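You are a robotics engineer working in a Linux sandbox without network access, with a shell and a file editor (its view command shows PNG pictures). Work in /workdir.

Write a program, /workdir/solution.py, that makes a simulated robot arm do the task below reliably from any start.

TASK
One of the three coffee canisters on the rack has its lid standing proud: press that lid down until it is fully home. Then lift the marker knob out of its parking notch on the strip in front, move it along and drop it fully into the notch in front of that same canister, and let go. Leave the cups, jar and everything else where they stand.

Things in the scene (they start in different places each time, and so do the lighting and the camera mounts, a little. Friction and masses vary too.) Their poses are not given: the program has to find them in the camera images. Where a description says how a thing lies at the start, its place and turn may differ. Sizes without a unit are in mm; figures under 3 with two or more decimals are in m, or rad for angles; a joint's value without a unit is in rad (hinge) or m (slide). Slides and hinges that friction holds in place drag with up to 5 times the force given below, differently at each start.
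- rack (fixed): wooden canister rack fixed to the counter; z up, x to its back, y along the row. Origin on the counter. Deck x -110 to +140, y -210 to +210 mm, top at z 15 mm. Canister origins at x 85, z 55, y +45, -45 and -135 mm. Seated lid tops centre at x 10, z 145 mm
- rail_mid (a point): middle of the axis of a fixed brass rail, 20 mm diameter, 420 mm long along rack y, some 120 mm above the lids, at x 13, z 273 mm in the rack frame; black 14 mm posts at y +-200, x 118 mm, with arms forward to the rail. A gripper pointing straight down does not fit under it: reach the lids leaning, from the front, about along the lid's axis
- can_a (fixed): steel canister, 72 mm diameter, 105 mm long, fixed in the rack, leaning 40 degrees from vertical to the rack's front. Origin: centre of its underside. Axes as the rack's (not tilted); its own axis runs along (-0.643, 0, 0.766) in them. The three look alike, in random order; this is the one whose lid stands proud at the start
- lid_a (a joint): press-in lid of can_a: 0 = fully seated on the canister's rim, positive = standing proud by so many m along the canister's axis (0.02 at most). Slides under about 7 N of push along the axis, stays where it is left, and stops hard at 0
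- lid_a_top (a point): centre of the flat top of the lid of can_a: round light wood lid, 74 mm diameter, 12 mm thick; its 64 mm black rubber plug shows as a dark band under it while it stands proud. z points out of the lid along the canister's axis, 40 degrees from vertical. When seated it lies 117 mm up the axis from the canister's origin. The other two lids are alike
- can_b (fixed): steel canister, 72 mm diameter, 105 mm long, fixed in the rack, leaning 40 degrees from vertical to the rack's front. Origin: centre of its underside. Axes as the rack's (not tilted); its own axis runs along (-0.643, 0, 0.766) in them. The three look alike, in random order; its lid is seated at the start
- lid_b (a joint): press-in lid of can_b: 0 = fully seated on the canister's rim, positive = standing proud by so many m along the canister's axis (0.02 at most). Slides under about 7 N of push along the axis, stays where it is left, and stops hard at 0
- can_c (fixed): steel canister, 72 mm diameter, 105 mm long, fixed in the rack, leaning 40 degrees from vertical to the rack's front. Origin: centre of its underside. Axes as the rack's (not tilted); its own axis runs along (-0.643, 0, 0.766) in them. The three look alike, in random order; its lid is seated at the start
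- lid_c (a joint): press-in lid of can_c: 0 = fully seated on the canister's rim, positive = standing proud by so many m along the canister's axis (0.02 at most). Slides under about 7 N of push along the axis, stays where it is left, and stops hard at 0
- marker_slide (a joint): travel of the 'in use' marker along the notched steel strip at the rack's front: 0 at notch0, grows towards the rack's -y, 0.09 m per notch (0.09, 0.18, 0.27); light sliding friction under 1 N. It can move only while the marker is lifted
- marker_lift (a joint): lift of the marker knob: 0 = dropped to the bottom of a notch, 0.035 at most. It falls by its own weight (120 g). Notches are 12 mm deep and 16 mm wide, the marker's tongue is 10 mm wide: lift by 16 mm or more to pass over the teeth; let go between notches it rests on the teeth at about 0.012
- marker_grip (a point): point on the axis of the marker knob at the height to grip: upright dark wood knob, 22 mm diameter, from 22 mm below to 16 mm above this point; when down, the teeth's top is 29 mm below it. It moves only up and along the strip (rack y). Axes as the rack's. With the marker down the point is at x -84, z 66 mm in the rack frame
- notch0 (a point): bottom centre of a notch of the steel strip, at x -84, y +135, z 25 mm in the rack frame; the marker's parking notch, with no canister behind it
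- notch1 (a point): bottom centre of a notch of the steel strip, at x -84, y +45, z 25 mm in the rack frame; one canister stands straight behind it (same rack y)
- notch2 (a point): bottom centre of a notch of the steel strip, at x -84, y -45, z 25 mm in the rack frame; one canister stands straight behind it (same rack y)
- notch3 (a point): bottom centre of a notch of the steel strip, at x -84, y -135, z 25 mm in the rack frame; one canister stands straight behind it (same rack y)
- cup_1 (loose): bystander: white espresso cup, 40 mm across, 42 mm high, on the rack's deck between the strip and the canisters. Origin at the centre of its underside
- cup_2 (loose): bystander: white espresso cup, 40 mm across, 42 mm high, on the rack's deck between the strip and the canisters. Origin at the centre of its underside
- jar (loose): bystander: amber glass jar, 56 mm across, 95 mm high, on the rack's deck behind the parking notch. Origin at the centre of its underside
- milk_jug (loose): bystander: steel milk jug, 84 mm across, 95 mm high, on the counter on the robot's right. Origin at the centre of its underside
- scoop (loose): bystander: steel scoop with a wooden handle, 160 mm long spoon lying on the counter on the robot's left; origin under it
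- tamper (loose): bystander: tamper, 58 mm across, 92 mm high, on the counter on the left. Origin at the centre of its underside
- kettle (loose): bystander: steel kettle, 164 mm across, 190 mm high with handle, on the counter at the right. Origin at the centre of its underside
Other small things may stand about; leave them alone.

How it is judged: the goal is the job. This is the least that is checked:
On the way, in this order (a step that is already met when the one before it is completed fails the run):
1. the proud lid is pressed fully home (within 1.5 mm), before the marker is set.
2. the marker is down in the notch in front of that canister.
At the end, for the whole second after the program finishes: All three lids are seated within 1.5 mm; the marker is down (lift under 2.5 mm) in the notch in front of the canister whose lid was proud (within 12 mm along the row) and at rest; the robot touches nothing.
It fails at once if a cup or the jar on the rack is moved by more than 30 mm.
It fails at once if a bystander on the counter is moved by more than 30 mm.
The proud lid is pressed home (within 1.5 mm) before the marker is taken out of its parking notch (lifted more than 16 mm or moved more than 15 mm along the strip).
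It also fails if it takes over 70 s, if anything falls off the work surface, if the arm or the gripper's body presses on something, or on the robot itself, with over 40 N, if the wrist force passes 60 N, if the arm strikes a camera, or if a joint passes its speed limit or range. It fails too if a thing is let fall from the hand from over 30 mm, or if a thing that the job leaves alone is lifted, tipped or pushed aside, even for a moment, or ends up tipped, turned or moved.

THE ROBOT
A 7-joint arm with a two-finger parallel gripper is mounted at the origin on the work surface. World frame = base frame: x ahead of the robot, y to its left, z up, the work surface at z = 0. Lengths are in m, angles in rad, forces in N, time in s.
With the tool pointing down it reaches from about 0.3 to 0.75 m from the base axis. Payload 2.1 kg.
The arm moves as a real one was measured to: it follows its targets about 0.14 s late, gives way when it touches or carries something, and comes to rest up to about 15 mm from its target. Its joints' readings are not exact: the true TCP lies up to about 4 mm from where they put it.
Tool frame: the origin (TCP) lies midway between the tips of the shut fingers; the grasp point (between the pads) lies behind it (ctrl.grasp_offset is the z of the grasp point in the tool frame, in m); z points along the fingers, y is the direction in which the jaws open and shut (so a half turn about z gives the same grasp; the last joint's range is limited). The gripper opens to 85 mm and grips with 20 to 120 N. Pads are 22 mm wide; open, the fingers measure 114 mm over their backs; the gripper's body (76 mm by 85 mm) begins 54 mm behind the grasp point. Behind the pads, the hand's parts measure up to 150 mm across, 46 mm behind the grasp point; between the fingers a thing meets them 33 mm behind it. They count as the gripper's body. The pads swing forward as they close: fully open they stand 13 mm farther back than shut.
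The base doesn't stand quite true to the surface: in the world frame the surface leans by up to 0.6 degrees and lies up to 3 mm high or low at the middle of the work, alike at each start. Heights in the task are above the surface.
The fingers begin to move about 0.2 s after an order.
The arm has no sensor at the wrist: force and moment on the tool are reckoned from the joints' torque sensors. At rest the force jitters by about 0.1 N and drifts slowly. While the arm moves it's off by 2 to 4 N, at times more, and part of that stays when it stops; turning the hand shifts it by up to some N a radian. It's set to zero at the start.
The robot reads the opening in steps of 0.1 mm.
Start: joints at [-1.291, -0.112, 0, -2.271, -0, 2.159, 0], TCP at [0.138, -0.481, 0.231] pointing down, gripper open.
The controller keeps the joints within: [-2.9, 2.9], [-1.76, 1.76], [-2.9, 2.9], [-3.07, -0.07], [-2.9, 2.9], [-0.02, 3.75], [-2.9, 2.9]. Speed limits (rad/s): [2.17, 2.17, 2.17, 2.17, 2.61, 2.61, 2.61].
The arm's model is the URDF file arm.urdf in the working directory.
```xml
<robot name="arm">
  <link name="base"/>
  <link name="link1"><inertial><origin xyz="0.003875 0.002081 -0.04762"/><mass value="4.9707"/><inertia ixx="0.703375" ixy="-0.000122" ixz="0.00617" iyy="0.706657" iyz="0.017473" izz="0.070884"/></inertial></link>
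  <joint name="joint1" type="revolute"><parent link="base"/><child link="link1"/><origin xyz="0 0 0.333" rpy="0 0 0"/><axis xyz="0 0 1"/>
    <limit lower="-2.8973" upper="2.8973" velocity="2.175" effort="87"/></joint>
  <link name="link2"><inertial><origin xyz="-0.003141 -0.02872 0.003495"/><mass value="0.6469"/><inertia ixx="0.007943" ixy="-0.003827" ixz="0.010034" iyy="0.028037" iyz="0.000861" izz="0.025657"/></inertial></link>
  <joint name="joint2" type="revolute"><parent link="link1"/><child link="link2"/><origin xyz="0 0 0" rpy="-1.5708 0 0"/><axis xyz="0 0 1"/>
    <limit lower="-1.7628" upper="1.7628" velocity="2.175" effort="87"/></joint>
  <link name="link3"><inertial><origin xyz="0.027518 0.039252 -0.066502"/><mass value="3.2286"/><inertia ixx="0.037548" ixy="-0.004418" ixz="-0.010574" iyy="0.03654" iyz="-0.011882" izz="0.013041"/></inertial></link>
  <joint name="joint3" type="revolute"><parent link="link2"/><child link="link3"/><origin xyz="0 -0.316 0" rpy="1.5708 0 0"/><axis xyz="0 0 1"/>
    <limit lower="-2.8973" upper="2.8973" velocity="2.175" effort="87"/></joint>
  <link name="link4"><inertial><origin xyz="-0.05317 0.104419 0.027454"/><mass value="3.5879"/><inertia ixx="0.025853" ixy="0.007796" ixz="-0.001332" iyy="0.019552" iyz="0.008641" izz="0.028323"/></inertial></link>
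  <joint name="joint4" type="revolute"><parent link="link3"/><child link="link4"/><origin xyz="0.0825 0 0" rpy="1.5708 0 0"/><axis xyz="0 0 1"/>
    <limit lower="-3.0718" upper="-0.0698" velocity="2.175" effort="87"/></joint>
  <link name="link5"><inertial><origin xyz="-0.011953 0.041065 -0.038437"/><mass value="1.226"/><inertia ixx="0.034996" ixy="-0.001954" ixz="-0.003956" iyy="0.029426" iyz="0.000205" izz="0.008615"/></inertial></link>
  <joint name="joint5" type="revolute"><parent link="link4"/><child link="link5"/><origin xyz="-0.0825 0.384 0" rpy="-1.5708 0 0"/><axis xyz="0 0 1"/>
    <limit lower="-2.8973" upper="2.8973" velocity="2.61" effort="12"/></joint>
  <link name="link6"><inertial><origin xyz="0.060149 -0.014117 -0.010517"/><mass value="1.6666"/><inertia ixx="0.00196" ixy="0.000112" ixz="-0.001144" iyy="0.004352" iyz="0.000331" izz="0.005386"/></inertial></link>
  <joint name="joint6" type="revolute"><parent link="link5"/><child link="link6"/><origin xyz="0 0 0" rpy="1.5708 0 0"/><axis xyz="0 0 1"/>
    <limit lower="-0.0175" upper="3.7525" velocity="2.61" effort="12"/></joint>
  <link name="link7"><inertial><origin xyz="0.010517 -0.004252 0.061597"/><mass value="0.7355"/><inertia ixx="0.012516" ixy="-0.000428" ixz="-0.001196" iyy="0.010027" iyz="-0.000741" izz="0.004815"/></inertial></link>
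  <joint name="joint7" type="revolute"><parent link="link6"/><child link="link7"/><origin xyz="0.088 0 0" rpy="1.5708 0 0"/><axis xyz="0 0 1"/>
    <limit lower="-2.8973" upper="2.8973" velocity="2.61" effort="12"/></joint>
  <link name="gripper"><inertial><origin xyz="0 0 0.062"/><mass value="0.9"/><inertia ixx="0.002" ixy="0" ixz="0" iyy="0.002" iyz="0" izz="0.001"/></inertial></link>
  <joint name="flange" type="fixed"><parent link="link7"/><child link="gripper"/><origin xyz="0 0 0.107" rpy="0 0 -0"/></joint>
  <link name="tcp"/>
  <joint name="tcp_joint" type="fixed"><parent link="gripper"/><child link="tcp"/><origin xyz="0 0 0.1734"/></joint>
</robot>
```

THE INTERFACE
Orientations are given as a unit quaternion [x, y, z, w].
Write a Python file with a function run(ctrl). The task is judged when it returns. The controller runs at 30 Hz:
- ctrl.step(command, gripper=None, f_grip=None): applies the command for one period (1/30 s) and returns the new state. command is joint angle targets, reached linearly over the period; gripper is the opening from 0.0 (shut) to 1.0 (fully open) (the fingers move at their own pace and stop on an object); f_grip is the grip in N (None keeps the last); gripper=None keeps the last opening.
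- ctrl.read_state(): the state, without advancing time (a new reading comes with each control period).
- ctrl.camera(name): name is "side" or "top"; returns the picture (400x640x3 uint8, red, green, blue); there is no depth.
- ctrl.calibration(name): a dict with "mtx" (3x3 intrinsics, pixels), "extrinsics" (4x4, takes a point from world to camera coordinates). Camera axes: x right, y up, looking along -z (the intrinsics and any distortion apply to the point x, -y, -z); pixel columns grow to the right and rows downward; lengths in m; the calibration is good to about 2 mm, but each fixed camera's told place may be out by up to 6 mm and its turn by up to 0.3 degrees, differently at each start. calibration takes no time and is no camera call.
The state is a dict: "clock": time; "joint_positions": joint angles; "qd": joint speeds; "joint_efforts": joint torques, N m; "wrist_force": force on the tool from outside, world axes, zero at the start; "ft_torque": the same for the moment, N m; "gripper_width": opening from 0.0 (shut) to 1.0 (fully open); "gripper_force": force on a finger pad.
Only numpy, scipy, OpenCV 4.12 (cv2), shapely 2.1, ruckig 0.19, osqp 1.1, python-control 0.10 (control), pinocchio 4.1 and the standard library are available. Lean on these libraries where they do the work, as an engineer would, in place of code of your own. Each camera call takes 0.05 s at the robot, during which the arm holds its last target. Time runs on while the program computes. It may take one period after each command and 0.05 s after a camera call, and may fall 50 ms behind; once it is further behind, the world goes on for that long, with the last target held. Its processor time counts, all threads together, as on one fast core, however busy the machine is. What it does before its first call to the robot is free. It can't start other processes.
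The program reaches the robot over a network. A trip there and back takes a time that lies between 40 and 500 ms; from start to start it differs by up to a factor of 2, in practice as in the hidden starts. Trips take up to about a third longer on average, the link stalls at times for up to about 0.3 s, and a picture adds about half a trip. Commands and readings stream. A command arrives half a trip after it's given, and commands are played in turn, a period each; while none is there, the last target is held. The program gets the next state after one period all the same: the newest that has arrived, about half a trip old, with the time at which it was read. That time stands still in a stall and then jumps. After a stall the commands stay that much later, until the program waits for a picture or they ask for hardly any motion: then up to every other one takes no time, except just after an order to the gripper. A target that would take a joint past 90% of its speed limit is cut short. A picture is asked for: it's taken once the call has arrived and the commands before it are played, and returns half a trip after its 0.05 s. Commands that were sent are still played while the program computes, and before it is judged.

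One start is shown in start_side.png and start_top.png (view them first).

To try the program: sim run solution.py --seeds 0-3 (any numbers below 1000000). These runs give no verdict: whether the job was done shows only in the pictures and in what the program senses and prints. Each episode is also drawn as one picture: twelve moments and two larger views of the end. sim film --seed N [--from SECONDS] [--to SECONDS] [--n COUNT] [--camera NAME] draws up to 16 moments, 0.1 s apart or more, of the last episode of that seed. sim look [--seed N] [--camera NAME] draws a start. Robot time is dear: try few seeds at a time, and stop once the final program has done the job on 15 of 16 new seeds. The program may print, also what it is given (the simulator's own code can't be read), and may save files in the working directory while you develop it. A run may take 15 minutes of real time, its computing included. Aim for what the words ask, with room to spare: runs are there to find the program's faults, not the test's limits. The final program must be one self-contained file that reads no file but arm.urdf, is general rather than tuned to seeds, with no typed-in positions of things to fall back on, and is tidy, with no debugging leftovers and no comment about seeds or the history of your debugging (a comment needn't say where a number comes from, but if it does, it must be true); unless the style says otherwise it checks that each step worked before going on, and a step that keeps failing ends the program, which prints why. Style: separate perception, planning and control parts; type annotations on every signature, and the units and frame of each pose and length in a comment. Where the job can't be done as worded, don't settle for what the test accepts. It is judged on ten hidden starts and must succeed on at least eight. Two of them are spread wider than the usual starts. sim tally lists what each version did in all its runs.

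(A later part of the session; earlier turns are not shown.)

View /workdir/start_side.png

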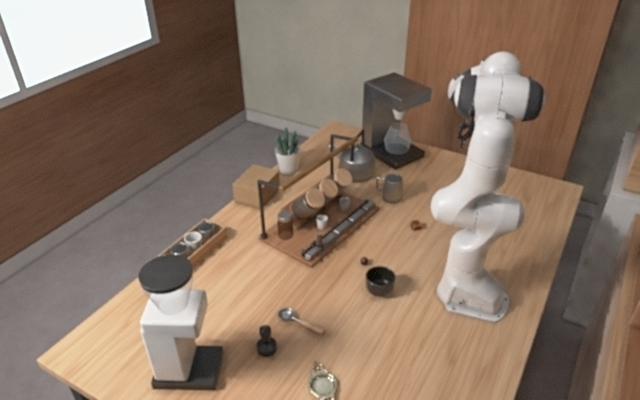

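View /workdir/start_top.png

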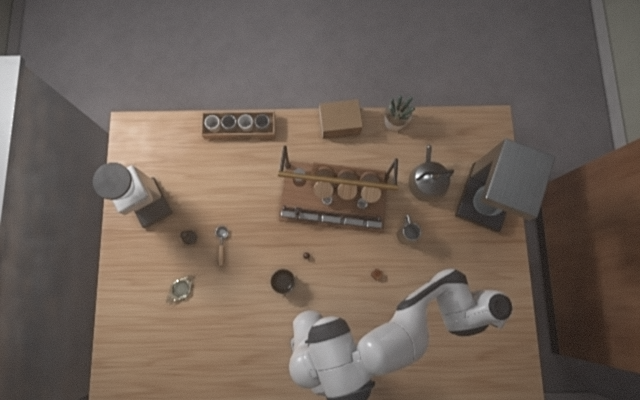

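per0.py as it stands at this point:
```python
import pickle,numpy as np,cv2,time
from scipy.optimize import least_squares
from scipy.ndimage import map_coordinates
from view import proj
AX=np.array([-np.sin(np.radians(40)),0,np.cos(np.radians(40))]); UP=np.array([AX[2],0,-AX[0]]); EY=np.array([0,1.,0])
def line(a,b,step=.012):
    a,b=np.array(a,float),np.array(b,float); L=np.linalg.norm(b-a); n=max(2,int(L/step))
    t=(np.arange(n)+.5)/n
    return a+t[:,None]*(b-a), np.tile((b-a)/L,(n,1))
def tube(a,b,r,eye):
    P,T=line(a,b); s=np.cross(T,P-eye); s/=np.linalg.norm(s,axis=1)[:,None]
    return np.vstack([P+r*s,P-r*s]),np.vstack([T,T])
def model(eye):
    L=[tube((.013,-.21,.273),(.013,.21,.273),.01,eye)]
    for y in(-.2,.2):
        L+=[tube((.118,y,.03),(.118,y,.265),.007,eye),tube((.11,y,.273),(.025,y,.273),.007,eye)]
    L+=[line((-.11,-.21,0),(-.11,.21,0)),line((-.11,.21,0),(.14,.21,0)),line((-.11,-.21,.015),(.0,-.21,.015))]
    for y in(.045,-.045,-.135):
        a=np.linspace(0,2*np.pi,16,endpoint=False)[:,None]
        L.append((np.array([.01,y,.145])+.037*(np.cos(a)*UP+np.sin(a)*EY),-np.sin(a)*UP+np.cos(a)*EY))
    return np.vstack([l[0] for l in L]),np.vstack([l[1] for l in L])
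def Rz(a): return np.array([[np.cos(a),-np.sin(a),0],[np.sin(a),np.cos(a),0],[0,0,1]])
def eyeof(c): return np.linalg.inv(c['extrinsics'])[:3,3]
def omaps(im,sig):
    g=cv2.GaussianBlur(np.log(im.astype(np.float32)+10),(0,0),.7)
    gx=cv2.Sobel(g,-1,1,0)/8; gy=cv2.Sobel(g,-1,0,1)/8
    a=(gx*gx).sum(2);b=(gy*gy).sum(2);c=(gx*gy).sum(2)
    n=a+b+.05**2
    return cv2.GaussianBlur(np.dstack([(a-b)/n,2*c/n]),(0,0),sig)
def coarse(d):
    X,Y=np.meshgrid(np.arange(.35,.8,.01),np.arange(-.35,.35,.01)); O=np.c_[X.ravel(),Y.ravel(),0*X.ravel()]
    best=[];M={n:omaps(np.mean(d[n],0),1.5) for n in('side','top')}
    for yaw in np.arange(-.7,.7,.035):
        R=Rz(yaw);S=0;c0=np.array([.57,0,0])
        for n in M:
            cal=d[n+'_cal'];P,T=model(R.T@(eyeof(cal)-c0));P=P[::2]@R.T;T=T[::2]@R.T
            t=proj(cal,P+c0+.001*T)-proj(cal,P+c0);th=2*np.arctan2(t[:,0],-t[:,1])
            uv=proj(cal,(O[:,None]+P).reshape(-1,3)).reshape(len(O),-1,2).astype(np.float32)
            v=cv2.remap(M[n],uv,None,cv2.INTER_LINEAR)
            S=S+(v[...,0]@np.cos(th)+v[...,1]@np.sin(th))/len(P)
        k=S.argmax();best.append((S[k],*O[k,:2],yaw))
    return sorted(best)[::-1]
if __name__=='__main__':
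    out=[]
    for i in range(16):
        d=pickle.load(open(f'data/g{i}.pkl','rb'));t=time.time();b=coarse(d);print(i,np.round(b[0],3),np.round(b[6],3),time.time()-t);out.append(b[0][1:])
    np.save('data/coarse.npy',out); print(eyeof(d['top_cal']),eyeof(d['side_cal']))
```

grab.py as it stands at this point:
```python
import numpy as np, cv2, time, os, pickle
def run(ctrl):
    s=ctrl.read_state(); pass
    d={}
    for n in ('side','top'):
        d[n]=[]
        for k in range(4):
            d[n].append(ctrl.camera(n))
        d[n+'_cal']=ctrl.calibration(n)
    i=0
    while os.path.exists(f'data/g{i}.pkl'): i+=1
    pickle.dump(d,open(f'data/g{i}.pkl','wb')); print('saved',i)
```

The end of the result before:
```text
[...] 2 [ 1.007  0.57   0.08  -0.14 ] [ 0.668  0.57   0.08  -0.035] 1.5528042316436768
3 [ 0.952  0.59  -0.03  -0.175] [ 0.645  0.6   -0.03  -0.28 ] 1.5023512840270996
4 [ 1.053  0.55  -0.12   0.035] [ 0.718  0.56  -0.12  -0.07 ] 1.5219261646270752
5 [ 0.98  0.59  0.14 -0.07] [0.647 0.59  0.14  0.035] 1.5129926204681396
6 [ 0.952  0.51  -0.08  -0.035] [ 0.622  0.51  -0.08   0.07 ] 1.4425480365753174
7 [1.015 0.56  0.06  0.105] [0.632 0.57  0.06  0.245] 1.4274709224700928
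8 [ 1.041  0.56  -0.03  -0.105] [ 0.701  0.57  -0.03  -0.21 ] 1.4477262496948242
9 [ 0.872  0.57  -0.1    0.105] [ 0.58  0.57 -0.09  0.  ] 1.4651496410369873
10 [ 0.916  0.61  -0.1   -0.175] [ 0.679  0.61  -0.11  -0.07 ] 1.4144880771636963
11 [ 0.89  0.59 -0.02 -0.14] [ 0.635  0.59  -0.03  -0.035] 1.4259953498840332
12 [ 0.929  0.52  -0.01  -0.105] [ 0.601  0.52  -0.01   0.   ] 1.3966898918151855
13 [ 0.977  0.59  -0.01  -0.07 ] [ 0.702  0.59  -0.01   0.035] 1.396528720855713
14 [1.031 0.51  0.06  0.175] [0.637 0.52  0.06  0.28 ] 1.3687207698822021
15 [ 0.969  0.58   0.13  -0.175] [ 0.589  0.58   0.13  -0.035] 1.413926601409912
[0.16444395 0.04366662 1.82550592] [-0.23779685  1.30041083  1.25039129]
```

```bash
cd /workdir; cat > per1.py <<'E'
from per0 import *
def edges(im,cal,Pw,Tw,rng):
    uv=proj(cal,Pw);t=proj(cal,Pw+.001*Tw)-uv;t/=np.linalg.norm(t,axis=1)[:,None];n=np.c_[-t[:,1],t[:,0]]
    s=np.arange(-rng,rng+.01,.125)
    def samp(o):
        return sum(cv2.remap(im,(uv[:,None]+(s+o)[None,:,None]*n[:,None]+k*t[:,None]).astype(np.float32),None,cv2.INTER_CUBIC) for k in(-1,0,1))/3
    g=np.linalg.norm(samp(.5)-samp(-.5),axis=2)
    k=g.argmax(1);w=np.minimum(g.max(1)/8,1)*((k>0)&(k<len(s)-1))
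    return uv+s[k][:,None]*n,n,w
def fit(d,cams,p,zprior):
    ims={n:np.mean(d[n],0).astype(np.float32) for n in cams}
    for rng in(2.5,2,1.5,1.5):
        obs=[]
        for n in cams:
            cal=d[n+'_cal'];R=Rz(p[3]);P,T=model(R.T@(eyeof(cal)-p[:3]))
            obs.append((cal,P)+edges(ims[n],cal,P@R.T+p[:3],T@R.T,rng))
        def res(p): return np.concatenate([w*((proj(c,P@Rz(p[3]).T+p[:3])-e)*n).sum(1) for c,P,e,n,w in obs]+[[p[2]*zprior]])
        r=least_squares(res,p,loss='soft_l1',f_scale=.4);p=r.x
    return p,np.median(np.abs(r.fun))
if __name__=='__main__':
    C=np.load('data/coarse.npy');out=[];acc={}
    np.set_printoptions(suppress=True,precision=1,linewidth=200)
    for i in range(16):
        d=pickle.load(open(f'data/g{i}.pkl','rb'));p0=np.array([*C[i,:2],0,C[i,2]])
        a,ea=fit(d,['top'],p0,1e5);b,eb=fit(d,['side'],p0,1e5);c,ec=fit(d,['top','side'],p0,0)
        print(i,a*1e3,(b-a)*1e3,(c-a)*1e3,round(ea,2),round(eb,2),round(ec,2));out.append([a,b,c])
        for n,p in(('top',a),('side',b)):
          for key in('h','v'):
            if key=='h':
                Y,X=np.meshgrid(np.arange(.24,-.24,-.0005),np.arange(.0,-.14,-.0005));Z=0*X+.037
            else:
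                Y,Z=np.meshgrid(np.arange(.24,-.24,-.0005),np.arange(.12,-.02,-.0005));X=0*Y-.084
            uv=proj(d[n+'_cal'],np.c_[X.ravel(),Y.ravel(),Z.ravel()]@Rz(p[3]).T+p[:3]).reshape(*X.shape,2).astype(np.float32)
            acc[n+key]=acc.get(n+key,0)+cv2.remap(np.mean(d[n],0).astype(np.float32),uv,None,cv2.INTER_CUBIC)/16
    np.save('data/fine.npy',out)
    cv2.imwrite('pics/rect.png',cv2.resize(np.clip(np.vstack([np.hstack([acc['toph'],acc['topv']]),np.hstack([acc['sideh'],acc['sidev']])])*1.5,0,255),None,fx=1,fy=1)[...,::-1])
E
OMP_NUM_THREADS=1 python3 per1.py
```

View /workdir/pics/rect.png

```text
0 [ 519.8  -36.3   -0.  -195. ] [-11.6   7.8  -0.    8.3] [ 0.6 -0.1 -4.8 -1.2] 0.27 0.21 0.23
1 [512.2 139.7   0.  180.1] [-2.9 -5.7 -0.   5.5] [-2.9 -1.8  1.9  7. ] 0.38 0.42 0.38
2 [ 568.5   74.1   -0.  -163.9] [ 2.7  6.9 -0.   6.5] [ 3.9  2.3 -3.9  1.6] 0.34 0.27 0.4
3 [ 588.4  -34.5   -0.  -174.7] [ 2.9 11.3 -0.  17.5] [  5.9   2.4  -7.1 -17.7] 0.37 0.35 0.52
4 [ 552.6 -120.    -0.    35.9] [ 4.8 -4.8  0.  -1.5] [ 0.1  0.9  6.1 -2.2] 0.37 0.26 0.25
5 [588.4 142.1  -0.  -91.4] [ 1.7  5.1 -0.  10.3] [ 4.2  0.6 -4.4  6.1] 0.24 0.36 0.38
6 [506.9 -79.6  -0.  -45.5] [ 6.6 -0.2  0.  -4.8] [ 3.9  1.5  2.8 -6.5] 0.38 0.24 0.27
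7 [563.4  59.2  -0.  108.7] [-2.1 -5.   0.   9.5] [-3.2 -1.9  2.7 10.4] 0.35 0.25 0.25
8 [ 557.2  -36.3   -0.  -105.5] [5.2 5.8 0.  3.3] [ 6.8  1.3 -3.2  2.9] 0.3 0.24 0.34
9 [ 568.6 -102.3   -0.   110.1] [-8.8 20.6  0.   9.6] [  4.5  -0.9 -17.8   1.6] 0.55 0.2 0.48
10 [ 605.5 -108.6   -0.  -137.3] [  9.5   3.5   0.  -47.2] [ 11.6   1.4  -2.1 -42.6] 0.45 0.25 0.26
11 [ 585.7  -27.8   -0.  -143.4] [-3.2 13.7 -0.   8.5] [  4.3   1.1 -11.6   2.7] 0.28 0.25 0.39
12 [ 518.3   -6.5    0.  -134. ] [ 6.7  0.2 -0.  15.1] [ 5.1 -0.3  1.3 12.9] 0.25 0.37 0.36
13 [593.9  -8.4  -0.  -96.6] [-11.4  -0.2  -0.    6.4] [-4.7 -4.1 -6.4 26.6] 0.37 0.25 0.38
14 [511.   58.3   0.  145.5] [ 2.6 -6.6 -0.  35.6] [ 0.8 -0.3  3.   6.8] 0.35 0.31 0.33
15 [ 581.6  132.6    0.  -181.6] [-5.3  1.4 -0.   3.9] [-0.6 -2.1 -4.9  3.4] 0.37 0.36 0.37
[ WARN:0@2.174] global loadsave.cpp:1063 imwrite_ Unsupported depth image for selected encoder is fallbacked to CV_8U.
```

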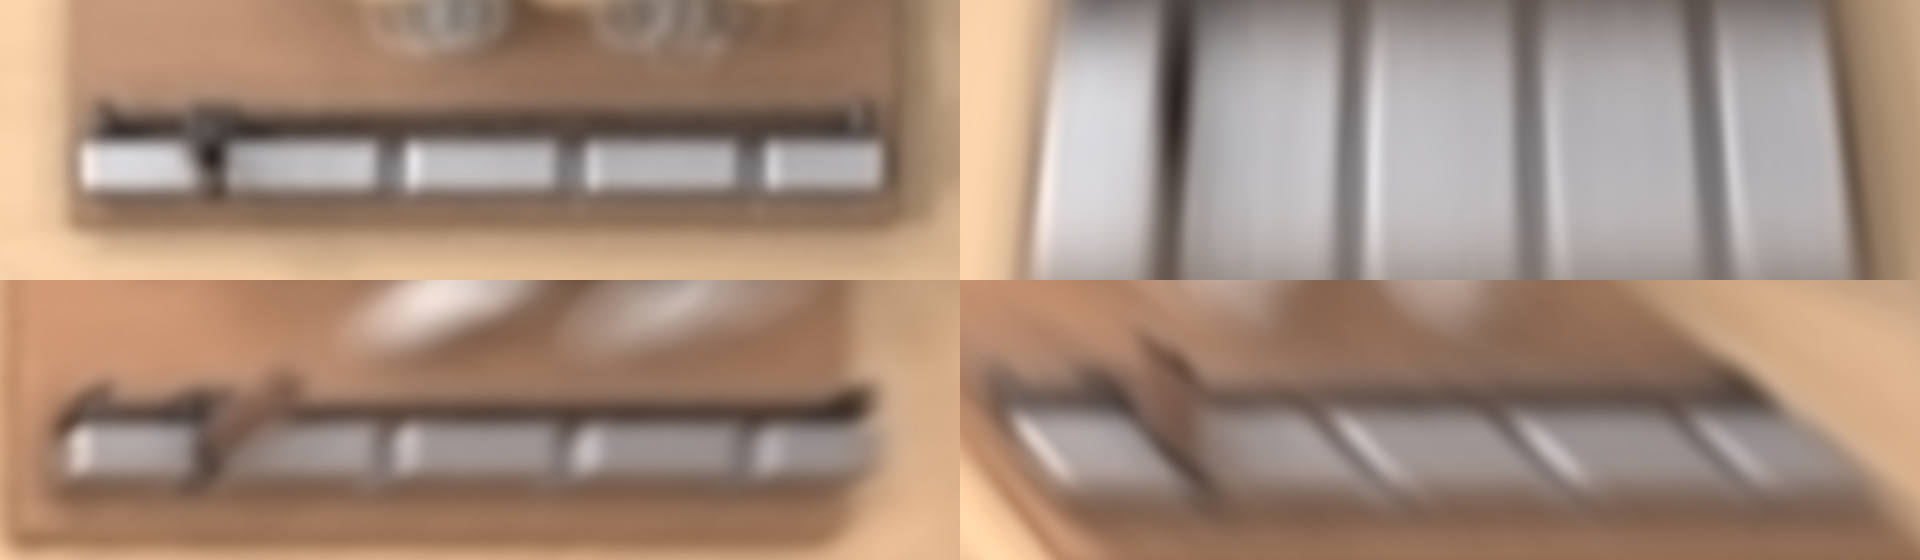

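```bash
cd /workdir; cat > part_head.py <<'E'
"""Press the proud canister lid home, then set the marker in front of that canister.

Units are m, rad, N and s throughout. Frames:
  world  the robot's base frame (x ahead, y left, z up);
  rack   origin on the counter, x to the rack's back, y along the row, z up;
  tool   origin at the TCP, z along the fingers, y along the jaws' travel.
The file has three parts (perception, planning, control), followed by the task itself.
"""
from __future__ import annotations

from collections import deque
from dataclasses import dataclass
from typing import Any, Callable, Iterator

import cv2
import numpy as np
import pinocchio as pin
from scipy.optimize import least_squares
from scipy.spatial.transform import Rotation

Array = np.ndarray
EX, EY, EZ = np.eye(3)

# The rack's own dimensions: m, rack frame.
LID_LEAN = np.radians(40.0)  # rad, canister axes from the vertical
LID_AXIS = np.array([-np.sin(LID_LEAN), 0.0, np.cos(LID_LEAN)])  # unit, out of the lids
LID_UP = np.cross(EY, LID_AXIS)  # unit, up the face of a lid
LID_TOPS = np.array([[0.010, y, 0.145] for y in (0.045, -0.045, -0.135)])  # centres, seated
LID_RADIUS, LID_THICKNESS, LID_TRAVEL = 0.037, 0.012, 0.020
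RAIL_MID = np.array([0.013, 0.0, 0.273])
RAIL_RADIUS, RAIL_HALF_LENGTH = 0.010, 0.210
POST_X, POST_Y, POST_RADIUS = 0.118, 0.200, 0.007
DECK_FRONT, DECK_BACK, DECK_HALF_LENGTH, DECK_TOP = -0.110, 0.140, 0.210, 0.015
STRIP_X, STRIP_HALF_WIDTH, STRIP_HALF_LENGTH, TEETH_TOP = -0.084, 0.012, 0.200, 0.037
NOTCH_Y = (0.135, 0.045, -0.045, -0.135)  # the parking notch, then one per canister
NOTCH_HALF_WIDTH, NOTCH_DEPTH = 0.008, 0.012
KNOB_GRIP_Z, KNOB_DIAMETER = 0.066, 0.022


class StepFailed(Exception):
    """A step of the job did not work; the message says why."""


E
cat > part_per.py <<'E'
# --------------------------------------------------------------------------- perception

CAMERAS = ("top", "side")

# Weights of red, green and blue whose sum is greater inside a part than beside it.
DARK = np.array([-0.33, -0.33, -0.33])
BRASS = np.array([0.0, 1.0, -1.0])
STEEL = np.array([-0.5, 0.0, 1.0])
LIGHT_WOOD = np.array([0.9, 0.3, -0.4])


@dataclass(frozen=True)
class RackPose:
    """The rack frame in the world frame."""

    origin: Array  # m, world
    rotation: Array  # 3x3, takes rack axes to world axes

    def to_world(self, points: Array) -> Array:
        """Points (m, rack) -> m, world."""
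        return points @ self.rotation.T + self.origin

    def to_rack(self, points: Array) -> Array:
        """Points (m, world) -> m, rack."""
        return (points - self.origin) @ self.rotation


@dataclass(frozen=True)
class View:
    """A picture and the camera that took it."""

    image: Array  # float32, red, green, blue
    intrinsics: Array  # 3x3, pixels
    extrinsics: Array  # 4x4, m, world -> camera

    @property
    def eye(self) -> Array:
        """The camera's centre (m, world)."""
        return -self.extrinsics[:3, :3].T @ self.extrinsics[:3, 3]

    def project(self, points: Array, error: Array | None = None) -> Array:
        """Points (m, world) -> pixels; `error` is the mount's shift (m) and turn (rad), camera frame."""
        local = points @ self.extrinsics[:3, :3].T + self.extrinsics[:3, 3]
        if error is not None:
            local = local + error[:3] + np.cross(error[3:], local)
        rays = (local * (1.0, -1.0, -1.0)) @ self.intrinsics.T
        return rays[..., :2] / rays[..., 2:]


@dataclass(frozen=True)
class Edges:
    """Samples along the outlines of the rack's parts, one per row."""

    points: Array  # m, rack, with the lids seated
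    tangents: Array  # unit, rack
    inward: Array  # unit, rack, towards the part
    colours: Array  # colour weights of the part
    lids: Array  # 1 in the column of the lid that the sample lies on, if any

    @staticmethod
    def join(parts: list[Edges]) -> Edges:
        """All the samples of `parts`."""
        return Edges(*(np.vstack(rows) for rows in zip(*(vars(p).values() for p in parts))))

    def pick(self, rows: Array | slice) -> Edges:
        """Some of the samples."""
        return Edges(*(field[rows] for field in vars(self).values()))

    def placed(self, proud: Array) -> Array:
        """The samples (m, rack) with the lids standing out by `proud` (m, along their axis)."""
        return self.points + np.outer(self.lids @ proud, LID_AXIS)


@dataclass(frozen=True)
class Scene:
    """What the pictures say about the rack."""

    rack: RackPose
    proud: Array  # m along the canister axis, one per lid
    support: float  # share of the model's edge samples that were found where they belong


def straight_edge(start: Array, end: Array, inward: Array, colour: Array) -> Edges:
    """Samples of the edge from `start` to `end` (m, rack)."""
    length = float(np.linalg.norm(end - start))
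    count = max(2, round(length / 0.010))
    points = start + np.outer((np.arange(count) + 0.5) / count, end - start)
    same = ((end - start) / length, inward, colour, np.zeros(3))
    return Edges(points, *(np.tile(row, (count, 1)) for row in same))


def tube_edges(start: Array, end: Array, radius: float, colour: Array, eye: Array) -> list[Edges]:
    """Both outlines of a tube as seen from `eye` (all m, rack)."""
    across = np.cross(end - start, start - eye)
    across /= np.linalg.norm(across)
    return [straight_edge(start + radius * out, end + radius * out, -out, colour) for out in (across, -across)]


def lid_edges(lid: int, eye: Array) -> Edges:
    """The outline of a seated lid as seen from `eye` (m, rack)."""
    angles = np.linspace(0.0, 2.0 * np.pi, 36, endpoint=False)
    radial = np.outer(np.cos(angles), LID_UP) + np.outer(np.sin(angles), EY)
    side_shows = radial @ (eye - LID_TOPS[lid]) > 0.0
    points = LID_TOPS[lid] + LID_RADIUS * radial - LID_THICKNESS * np.outer(side_shows, LID_AXIS)
    same = (np.tile(row, (len(angles), 1)) for row in (LIGHT_WOOD, np.eye(3)[lid]))
    return Edges(points, np.cross(LID_AXIS, radial), -radial, *same)


def unhidden(edges: Edges, eye: Array, proud: Array) -> Edges:
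    """The samples that neither the rail nor a lid hides from `eye` (m, rack)."""
    margin = 0.004  # m
    points = edges.placed(proud)
    rays = eye - points
    across = np.cross(rays, EY)
    gap = np.abs(((points - RAIL_MID) * across).sum(1)) / np.linalg.norm(across, axis=1)
    hidden = (gap < RAIL_RADIUS + margin) & (points[:, 2] < RAIL_MID[2] - 2.0 * RAIL_RADIUS)
    for lid, top in enumerate(LID_TOPS + np.outer(proud, LID_AXIS)):
        for centre in (top, top - LID_THICKNESS * LID_AXIS):
            along = (centre - points) @ LID_AXIS / (rays @ LID_AXIS)
            miss = np.linalg.norm(points + along[:, None] * rays - centre, axis=1)
            hidden |= (miss < LID_RADIUS + margin) & (edges.lids[:, lid] == 0)
    return edges.pick(~hidden)


def rack_edges(eye: Array, proud: Array) -> Edges:
    """The rack's outlines that show from `eye` (m, rack), lids standing out by `proud` (m)."""
    parts = tube_edges(RAIL_MID - RAIL_HALF_LENGTH * EY, RAIL_MID + RAIL_HALF_LENGTH * EY, RAIL_RADIUS, BRASS, eye)
    for side in (-1.0, 1.0):
        corner = np.array([POST_X, side * POST_Y, RAIL_MID[2]])
        parts += tube_edges(corner - 0.23 * EZ, corner - 0.01 * EZ, POST_RADIUS, DARK, eye)
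        parts += tube_edges(corner - 0.09 * EX, corner - 0.01 * EX, POST_RADIUS, DARK, eye)
        rail_end = RAIL_MID + side * RAIL_HALF_LENGTH * EY
        parts.append(straight_edge(rail_end - 0.005 * EX, rail_end + 0.005 * EX, -side * EY, BRASS))
    ends = [STRIP_HALF_LENGTH]
    for y in NOTCH_Y:
        ends += [y + NOTCH_HALF_WIDTH, y - NOTCH_HALF_WIDTH]
    ends.append(-STRIP_HALF_LENGTH)
    half = STRIP_HALF_WIDTH * EX
    for left_y, right_y in zip(ends[::2], ends[1::2]):
        left, right = (np.array([STRIP_X, y, TEETH_TOP]) for y in (left_y, right_y))
        parts += [straight_edge(left + half, right + half, -EX, STEEL),
                  straight_edge(left - half, right - half, EX, STEEL),
                  straight_edge(left - half, left + half, -EY, STEEL),
                  straight_edge(right - half, right + half, EY, STEEL)]
    parts += [lid_edges(lid, eye) for lid in range(3)]
    return unhidden(Edges.join(parts), eye, proud)


def image_frames(view: View, rack: RackPose, edges: Edges, proud: Array,
                 error: Array | None = None) -> tuple[Array, Array, Array]:
    """Each sample's pixel, and its unit tangent and inward normal in the picture."""
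    points = edges.placed(proud)
    pixels, ahead, inside = (view.project(rack.to_world(points + 0.001 * step), error)
                             for step in (0.0, edges.tangents, edges.inward))
    tangents = (ahead - pixels) / np.linalg.norm(ahead - pixels, axis=1, keepdims=True)
    normals = tangents[:, ::-1] * (-1.0, 1.0)
    return pixels, tangents, normals * np.sign(((inside - pixels) * normals).sum(1, keepdims=True))


def sample(image: Array, pixels: Array, interpolation: int = cv2.INTER_LINEAR) -> Array:
    """The values of `image` at a two-dimensional array of pixels."""
    return cv2.remap(image, pixels.astype(np.float32), None, interpolation)


def edge_contrast(view: View, pixels: Array, tangents: Array, normals: Array, colours: Array) -> Array:
    """Relative rise of each part's colour across its edge, at pixels[sample, candidate]."""
    inner, outer = (sum(sample(view.image, pixels + (side * normals + along * tangents)[:, None], cv2.INTER_CUBIC)
                        for along in (-0.7, 0.7)) for side in (0.6, -0.6))
    brightness = (inner + outer).mean(axis=(1, 2))[:, None] / 2.0 + 20.0
    return np.einsum("nkc,nc->nk", inner - outer, colours) / brightness


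def orientation_map(image: Array) -> Array:
    """Edge direction per pixel as (cos, sin) of twice its angle, faded where contrast is low."""
    smooth = cv2.GaussianBlur(np.log(image + 10.0), (0, 0), 0.7)
    gx, gy = cv2.Sobel(smooth, -1, 1, 0) / 8.0, cv2.Sobel(smooth, -1, 0, 1) / 8.0
    xx, yy, xy = (gx * gx).sum(2), (gy * gy).sum(2), (gx * gy).sum(2)
    return cv2.GaussianBlur(np.dstack([xx - yy, 2.0 * xy]) / (xx + yy + 0.05 ** 2)[..., None], (0, 0), 1.5)


def upright(x: float, y: float, yaw: float) -> RackPose:
    """The rack on a level counter at x, y (m, world), turned by `yaw` (rad)."""
    return RackPose(np.array([x, y, 0.0]), Rotation.from_rotvec(yaw * EZ).as_matrix())


def search_rack(views: list[View]) -> Array:
    """The x, y (m, world) and yaw (rad) within the arm's reach where the outlines match best."""
    grid = np.stack(np.meshgrid(np.arange(0.35, 0.80, 0.01), np.arange(-0.40, 0.40, 0.01), 0.0), -1).reshape(-1, 3)
    middle = grid.mean(0)
    maps = [orientation_map(view.image) for view in views]
    seated = np.zeros(3)
    best_score, best = -np.inf, np.zeros(3)
    for yaw in np.arange(-0.8, 0.8, 0.04):
        rack = upright(middle[0], middle[1], yaw)
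        scores = np.zeros(len(grid))
        for view, directions in zip(views, maps):
            edges = rack_edges(rack.to_rack(view.eye), seated).pick(np.s_[::4])
            normals = image_frames(view, rack, edges, seated)[2]
            twice = 2.0 * np.arctan2(normals[:, 1], normals[:, 0])
            found = sample(directions, view.project(grid[:, None] + edges.points @ rack.rotation.T))
            scores += (found[..., 0] @ np.cos(twice) + found[..., 1] @ np.sin(twice)) / len(twice)
        if scores.max() > best_score:
            best_score, best = scores.max(), np.array([*grid[scores.argmax(), :2], yaw])
    return best


def fit_rack(views: list[View], start: Array) -> Scene:
    """Fit the rack, its lids and the cameras' mounting errors to the edges in the pictures.

    `start` is x, y (m, world) and yaw (rad). The unknowns are the rack's origin (m, world), its
    roll, pitch and yaw (rad), the three lids' offsets (m) and six mounting errors per camera.
    """
    prior = np.concatenate([start[:2], np.zeros(3), start[2:], np.zeros(3 + 6 * len(views))])
    spread = np.concatenate([[1.0, 1.0, 0.002, 0.006, 0.006, 1.0], [0.05] * 3, ([0.003] * 3 + [0.002] * 3) * len(views)])
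    pixel_noise = 1.0  # pixels

    def unpack(values: Array) -> tuple[RackPose, Array, Array]:
        """The rack, the lids' offsets and each camera's error."""
        rack = RackPose(values[:3], Rotation.from_euler("xyz", values[3:6]).as_matrix())
        return rack, values[6:9], values[9:].reshape(-1, 6)

    def misfit(values: Array, matches: list[tuple[Edges, Array, Array, Array]]) -> Array:
        """Weighted distances to the matched edges, then to the prior."""
        rack, proud, errors = unpack(values)
        rows = [weights * ((view.project(rack.to_world(edges.placed(proud)), error) - found) * normals).sum(1)
                for view, error, (edges, found, normals, weights) in zip(views, errors, matches)]
        return np.concatenate(rows + [pixel_noise * (values - prior) / spread])

    values, support = prior.copy(), 0.0
    for reach, tolerance in ((4.0, 3.0), (4.0, 2.0), (3.5, 1.5), (3.0, 1.0), (2.0, 0.7), (2.0, 0.5), (1.5, 0.5)):  # pixels
        rack, proud, errors = unpack(values)
        steps = np.arange(-reach, reach + 0.01, 0.1)
        matches, agree = [], []
        for view, error in zip(views, errors):
            edges = rack_edges(rack.to_rack(view.eye), proud)
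            pixels, tangents, normals = image_frames(view, rack, edges, proud, error)
            contrast = edge_contrast(view, pixels[:, None] + steps[:, None] * normals[:, None], tangents, normals, edges.colours)
            shift = steps[contrast.argmax(1)]
            strength = np.clip(contrast.max(1) / 0.12, 0.0, 1.0) * (np.abs(shift) < reach - 0.05)
            matches.append((edges, pixels + shift[:, None] * normals, normals, strength / np.hypot(1.0, shift / tolerance)))
            agree.append((strength > 0.4) & (np.abs(shift) < 1.0))
        values = least_squares(misfit, values, args=(matches,), x_scale=0.01, max_nfev=4).x
        support = float(np.concatenate(agree).mean())
    rack, proud, _ = unpack(values)
    fit_rack.values = values
    return Scene(rack, proud.copy(), support)


def take_views(ctrl: Any, frames: int = 2) -> list[View]:
    """One view per camera, averaged over `frames` pictures against the noise."""
    views = []
    for name in CAMERAS:
        image = np.mean([ctrl.camera(name) for _ in range(frames)], axis=0, dtype=np.float32)
        calibration = ctrl.calibration(name)
        views.append(View(image, np.asarray(calibration["mtx"]), np.asarray(calibration["extrinsics"])))
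    return views


E
cat > tp.py <<'E'
import pickle,time,sys,types
m=types.ModuleType('m');sys.modules['m']=m
exec(open('part_head.py').read()+open('part_per.py').read(),m.__dict__)
from m import *
np.set_printoptions(suppress=True,precision=1,linewidth=200)
T=[]
for i in range(16):
    d=pickle.load(open(f'data/g{i}.pkl','rb'))
    V=[View(np.mean(d[n][:2],0,dtype=np.float32),d[n+'_cal']['mtx'],d[n+'_cal']['extrinsics']) for n in CAMERAS]
    t=time.time();s0=search_rack(V);t1=time.time()
    a=fit_rack(V[:1],s0);b=fit_rack(V[1:],s0);t2=time.time();s=fit_rack(V,s0);v=fit_rack.values
    k=np.array([-.084,.135,.066])
    print(i,v[:6]*1e3,s.proud*1e3,'top',a.proud*1e3,'side',b.proud*1e3,round(s.support,2),(a.rack.to_world(k)-s.rack.to_world(k))*1e3,round(t1-t,1),round(time.time()-t2,1))
    row=[]
    for view,e in zip(V,v[9:].reshape(-1,6)):
        E=rack_edges(s.rack.to_rack(view.eye),s.proud);uv=view.project(s.rack.to_world(E.placed(s.proud)),e)
        c=view.project(s.rack.to_world(np.array([0,0,.13]))).astype(int)-[70,60]
        im=cv2.resize(view.image[c[1]:c[1]+130,c[0]:c[0]+140].astype(np.uint8),None,fx=4,fy=4,interpolation=cv2.INTER_CUBIC)
        for p in (uv-c+.5)*4: cv2.circle(im,(int(p[0]),int(p[1])),1,(0,255,0),-1)
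        row.append(im[...,::-1])
    T.append(np.hstack(row))
cv2.imwrite('pics/fit.png',np.vstack([np.hstack([T[a],T[b]]) for a,b in((1,9),(10,11),(12,14))]))
E
OMP_NUM_THREADS=1 python3 tp.py
```

View /workdir/pics/fit.png

```text
0 [ 517.7  -36.7   -1.4   -3.1    0.5 -193.7] [-0.9 13.  -0.3] top [-2.4 11.9 -0.6] side [-0.  14.   0.4] 0.77 [ 5.  -0.   1.3] 1.3 0.1
1 [513.3 134.7  -0.5  -1.6   6.2 179.4] [13.5 -0.9  0.2] top [11.9  0.5  0.2] side [13.7 -1.2  4.7] 0.7 [1.1 5.2 0.6] 1.3 0.1
2 [ 571.7   75.8   -0.9   -4.4   -4.2 -162.5] [ 0.3 11.2  2. ] top [-0.8  9.9  0.2] side [ 1.3 11.5 10. ] 0.74 [-0.9 -2.1  1.2] 1.3 0.2
3 [ 592.6  -32.8   -1.7   -4.3    0.3 -170.4] [ 8.6 -1.5 -0.8] top [ 4.3 -2.3 -3.2] side [9.4 0.2 1.9] 0.77 [-0.8 -2.   1.4] 1.3 0.2
4 [ 554.2 -121.     0.4   -4.3    1.    34.5] [-0.3  1.3 14.9] top [-4.7 -1.4 11.2] side [ 2.   3.7 17.5] 0.76 [-1.3  1.1  0.3] 1.3 0.2
5 [591.1 143.1  -1.2  -5.9   1.9 -91. ] [ 0.8 11.9 -0.5] top [-2.  10.5 -1.6] side [ 1.7 12.6 10.6] 0.73 [-0.3 -0.9  1.3] 1.4 0.2
6 [510.4 -79.4  -0.1  -8.3  -0.8 -47.5] [ 0.  14.6 -1.1] top [-3.3 10.8 -2.9] side [ 4.  18.   2.3] 0.77 [-2.  -1.   0.1] 1.3 0.1
7 [562.9  56.3  -0.2  -3.9   0.3 113.6] [ 0.1 12.8 -1.5] top [-3.4  9.  -3.3] side [ 1.9 15.3  2.2] 0.74 [2.6 3.2 0.4] 1.4 0.2
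8 [ 561.2  -34.6   -0.7   -4.    -1.6 -106.2] [0.6 0.9 8.9] top [-0.5 -0.8  6.9] side [ 2.4  3.  10.9] 0.78 [-1.8 -1.5  0.7] 1.4 0.1
9 [568.8 -97.9  -1.6  -2.9   1.1 112.4] [12.3 -3.  -0.2] top [ 5.6 -3.8 -2.9] side [13.3 -2.4  1.2] 0.73 [ 2.9 -3.9  1.6] 1.3 0.1
10 [ 606.  -104.9   -0.2   -4.7   -0.4 -186.5] [-0.9  0.4  9.4] top [-2.5  0.1  8.1] side [ 1.6  2.9 12.9] 0.76 [-6.6 -0.7  0.4] 1.3 0.1
11 [ 587.9  -25.5   -1.5   -1.6    0.4 -142.7] [-0.6 12.5 -1.8] top [-1.4  8.7 -3.1] side [ 0.4 15.4  4.4] 0.77 [ 1.  -2.6  1.3] 1.3 0.1
12 [ 521.3   -6.7    0.    -2.3    0.6 -128.2] [13.4 -2.1 -1.4] top [10.5 -2.3 -3.5] side [14.6 -1.6  5.3] 0.74 [-0.6 -0.  -0.1] 1.3 0.2
13 [590.  -10.4  -0.4  -4.9   1.9 -95.5] [13.2 -0.9 -0.5] top [ 9.4 -2.2 -4.1] side [17.1  0.8  6.1] 0.78 [5.2 1.4 0.9] 1.3 0.1
14 [516.   56.   -0.2  -4.4   2.7 147.2] [-0.7 13.3 -1.9] top [-3.3 10.6 -3.7] side [ 1.2 16.2  1.5] 0.74 [-3.5  2.1  0.7] 1.3 0.1
15 [ 580.6  132.3   -0.4   -3.8    5.2 -182.1] [-0.7  6.3  0. ] top [-1.7  5.4 -3. ] side [1.4 7.9 6.6] 0.74 [3.3 0.6 0.5] 1.2 0.1
```

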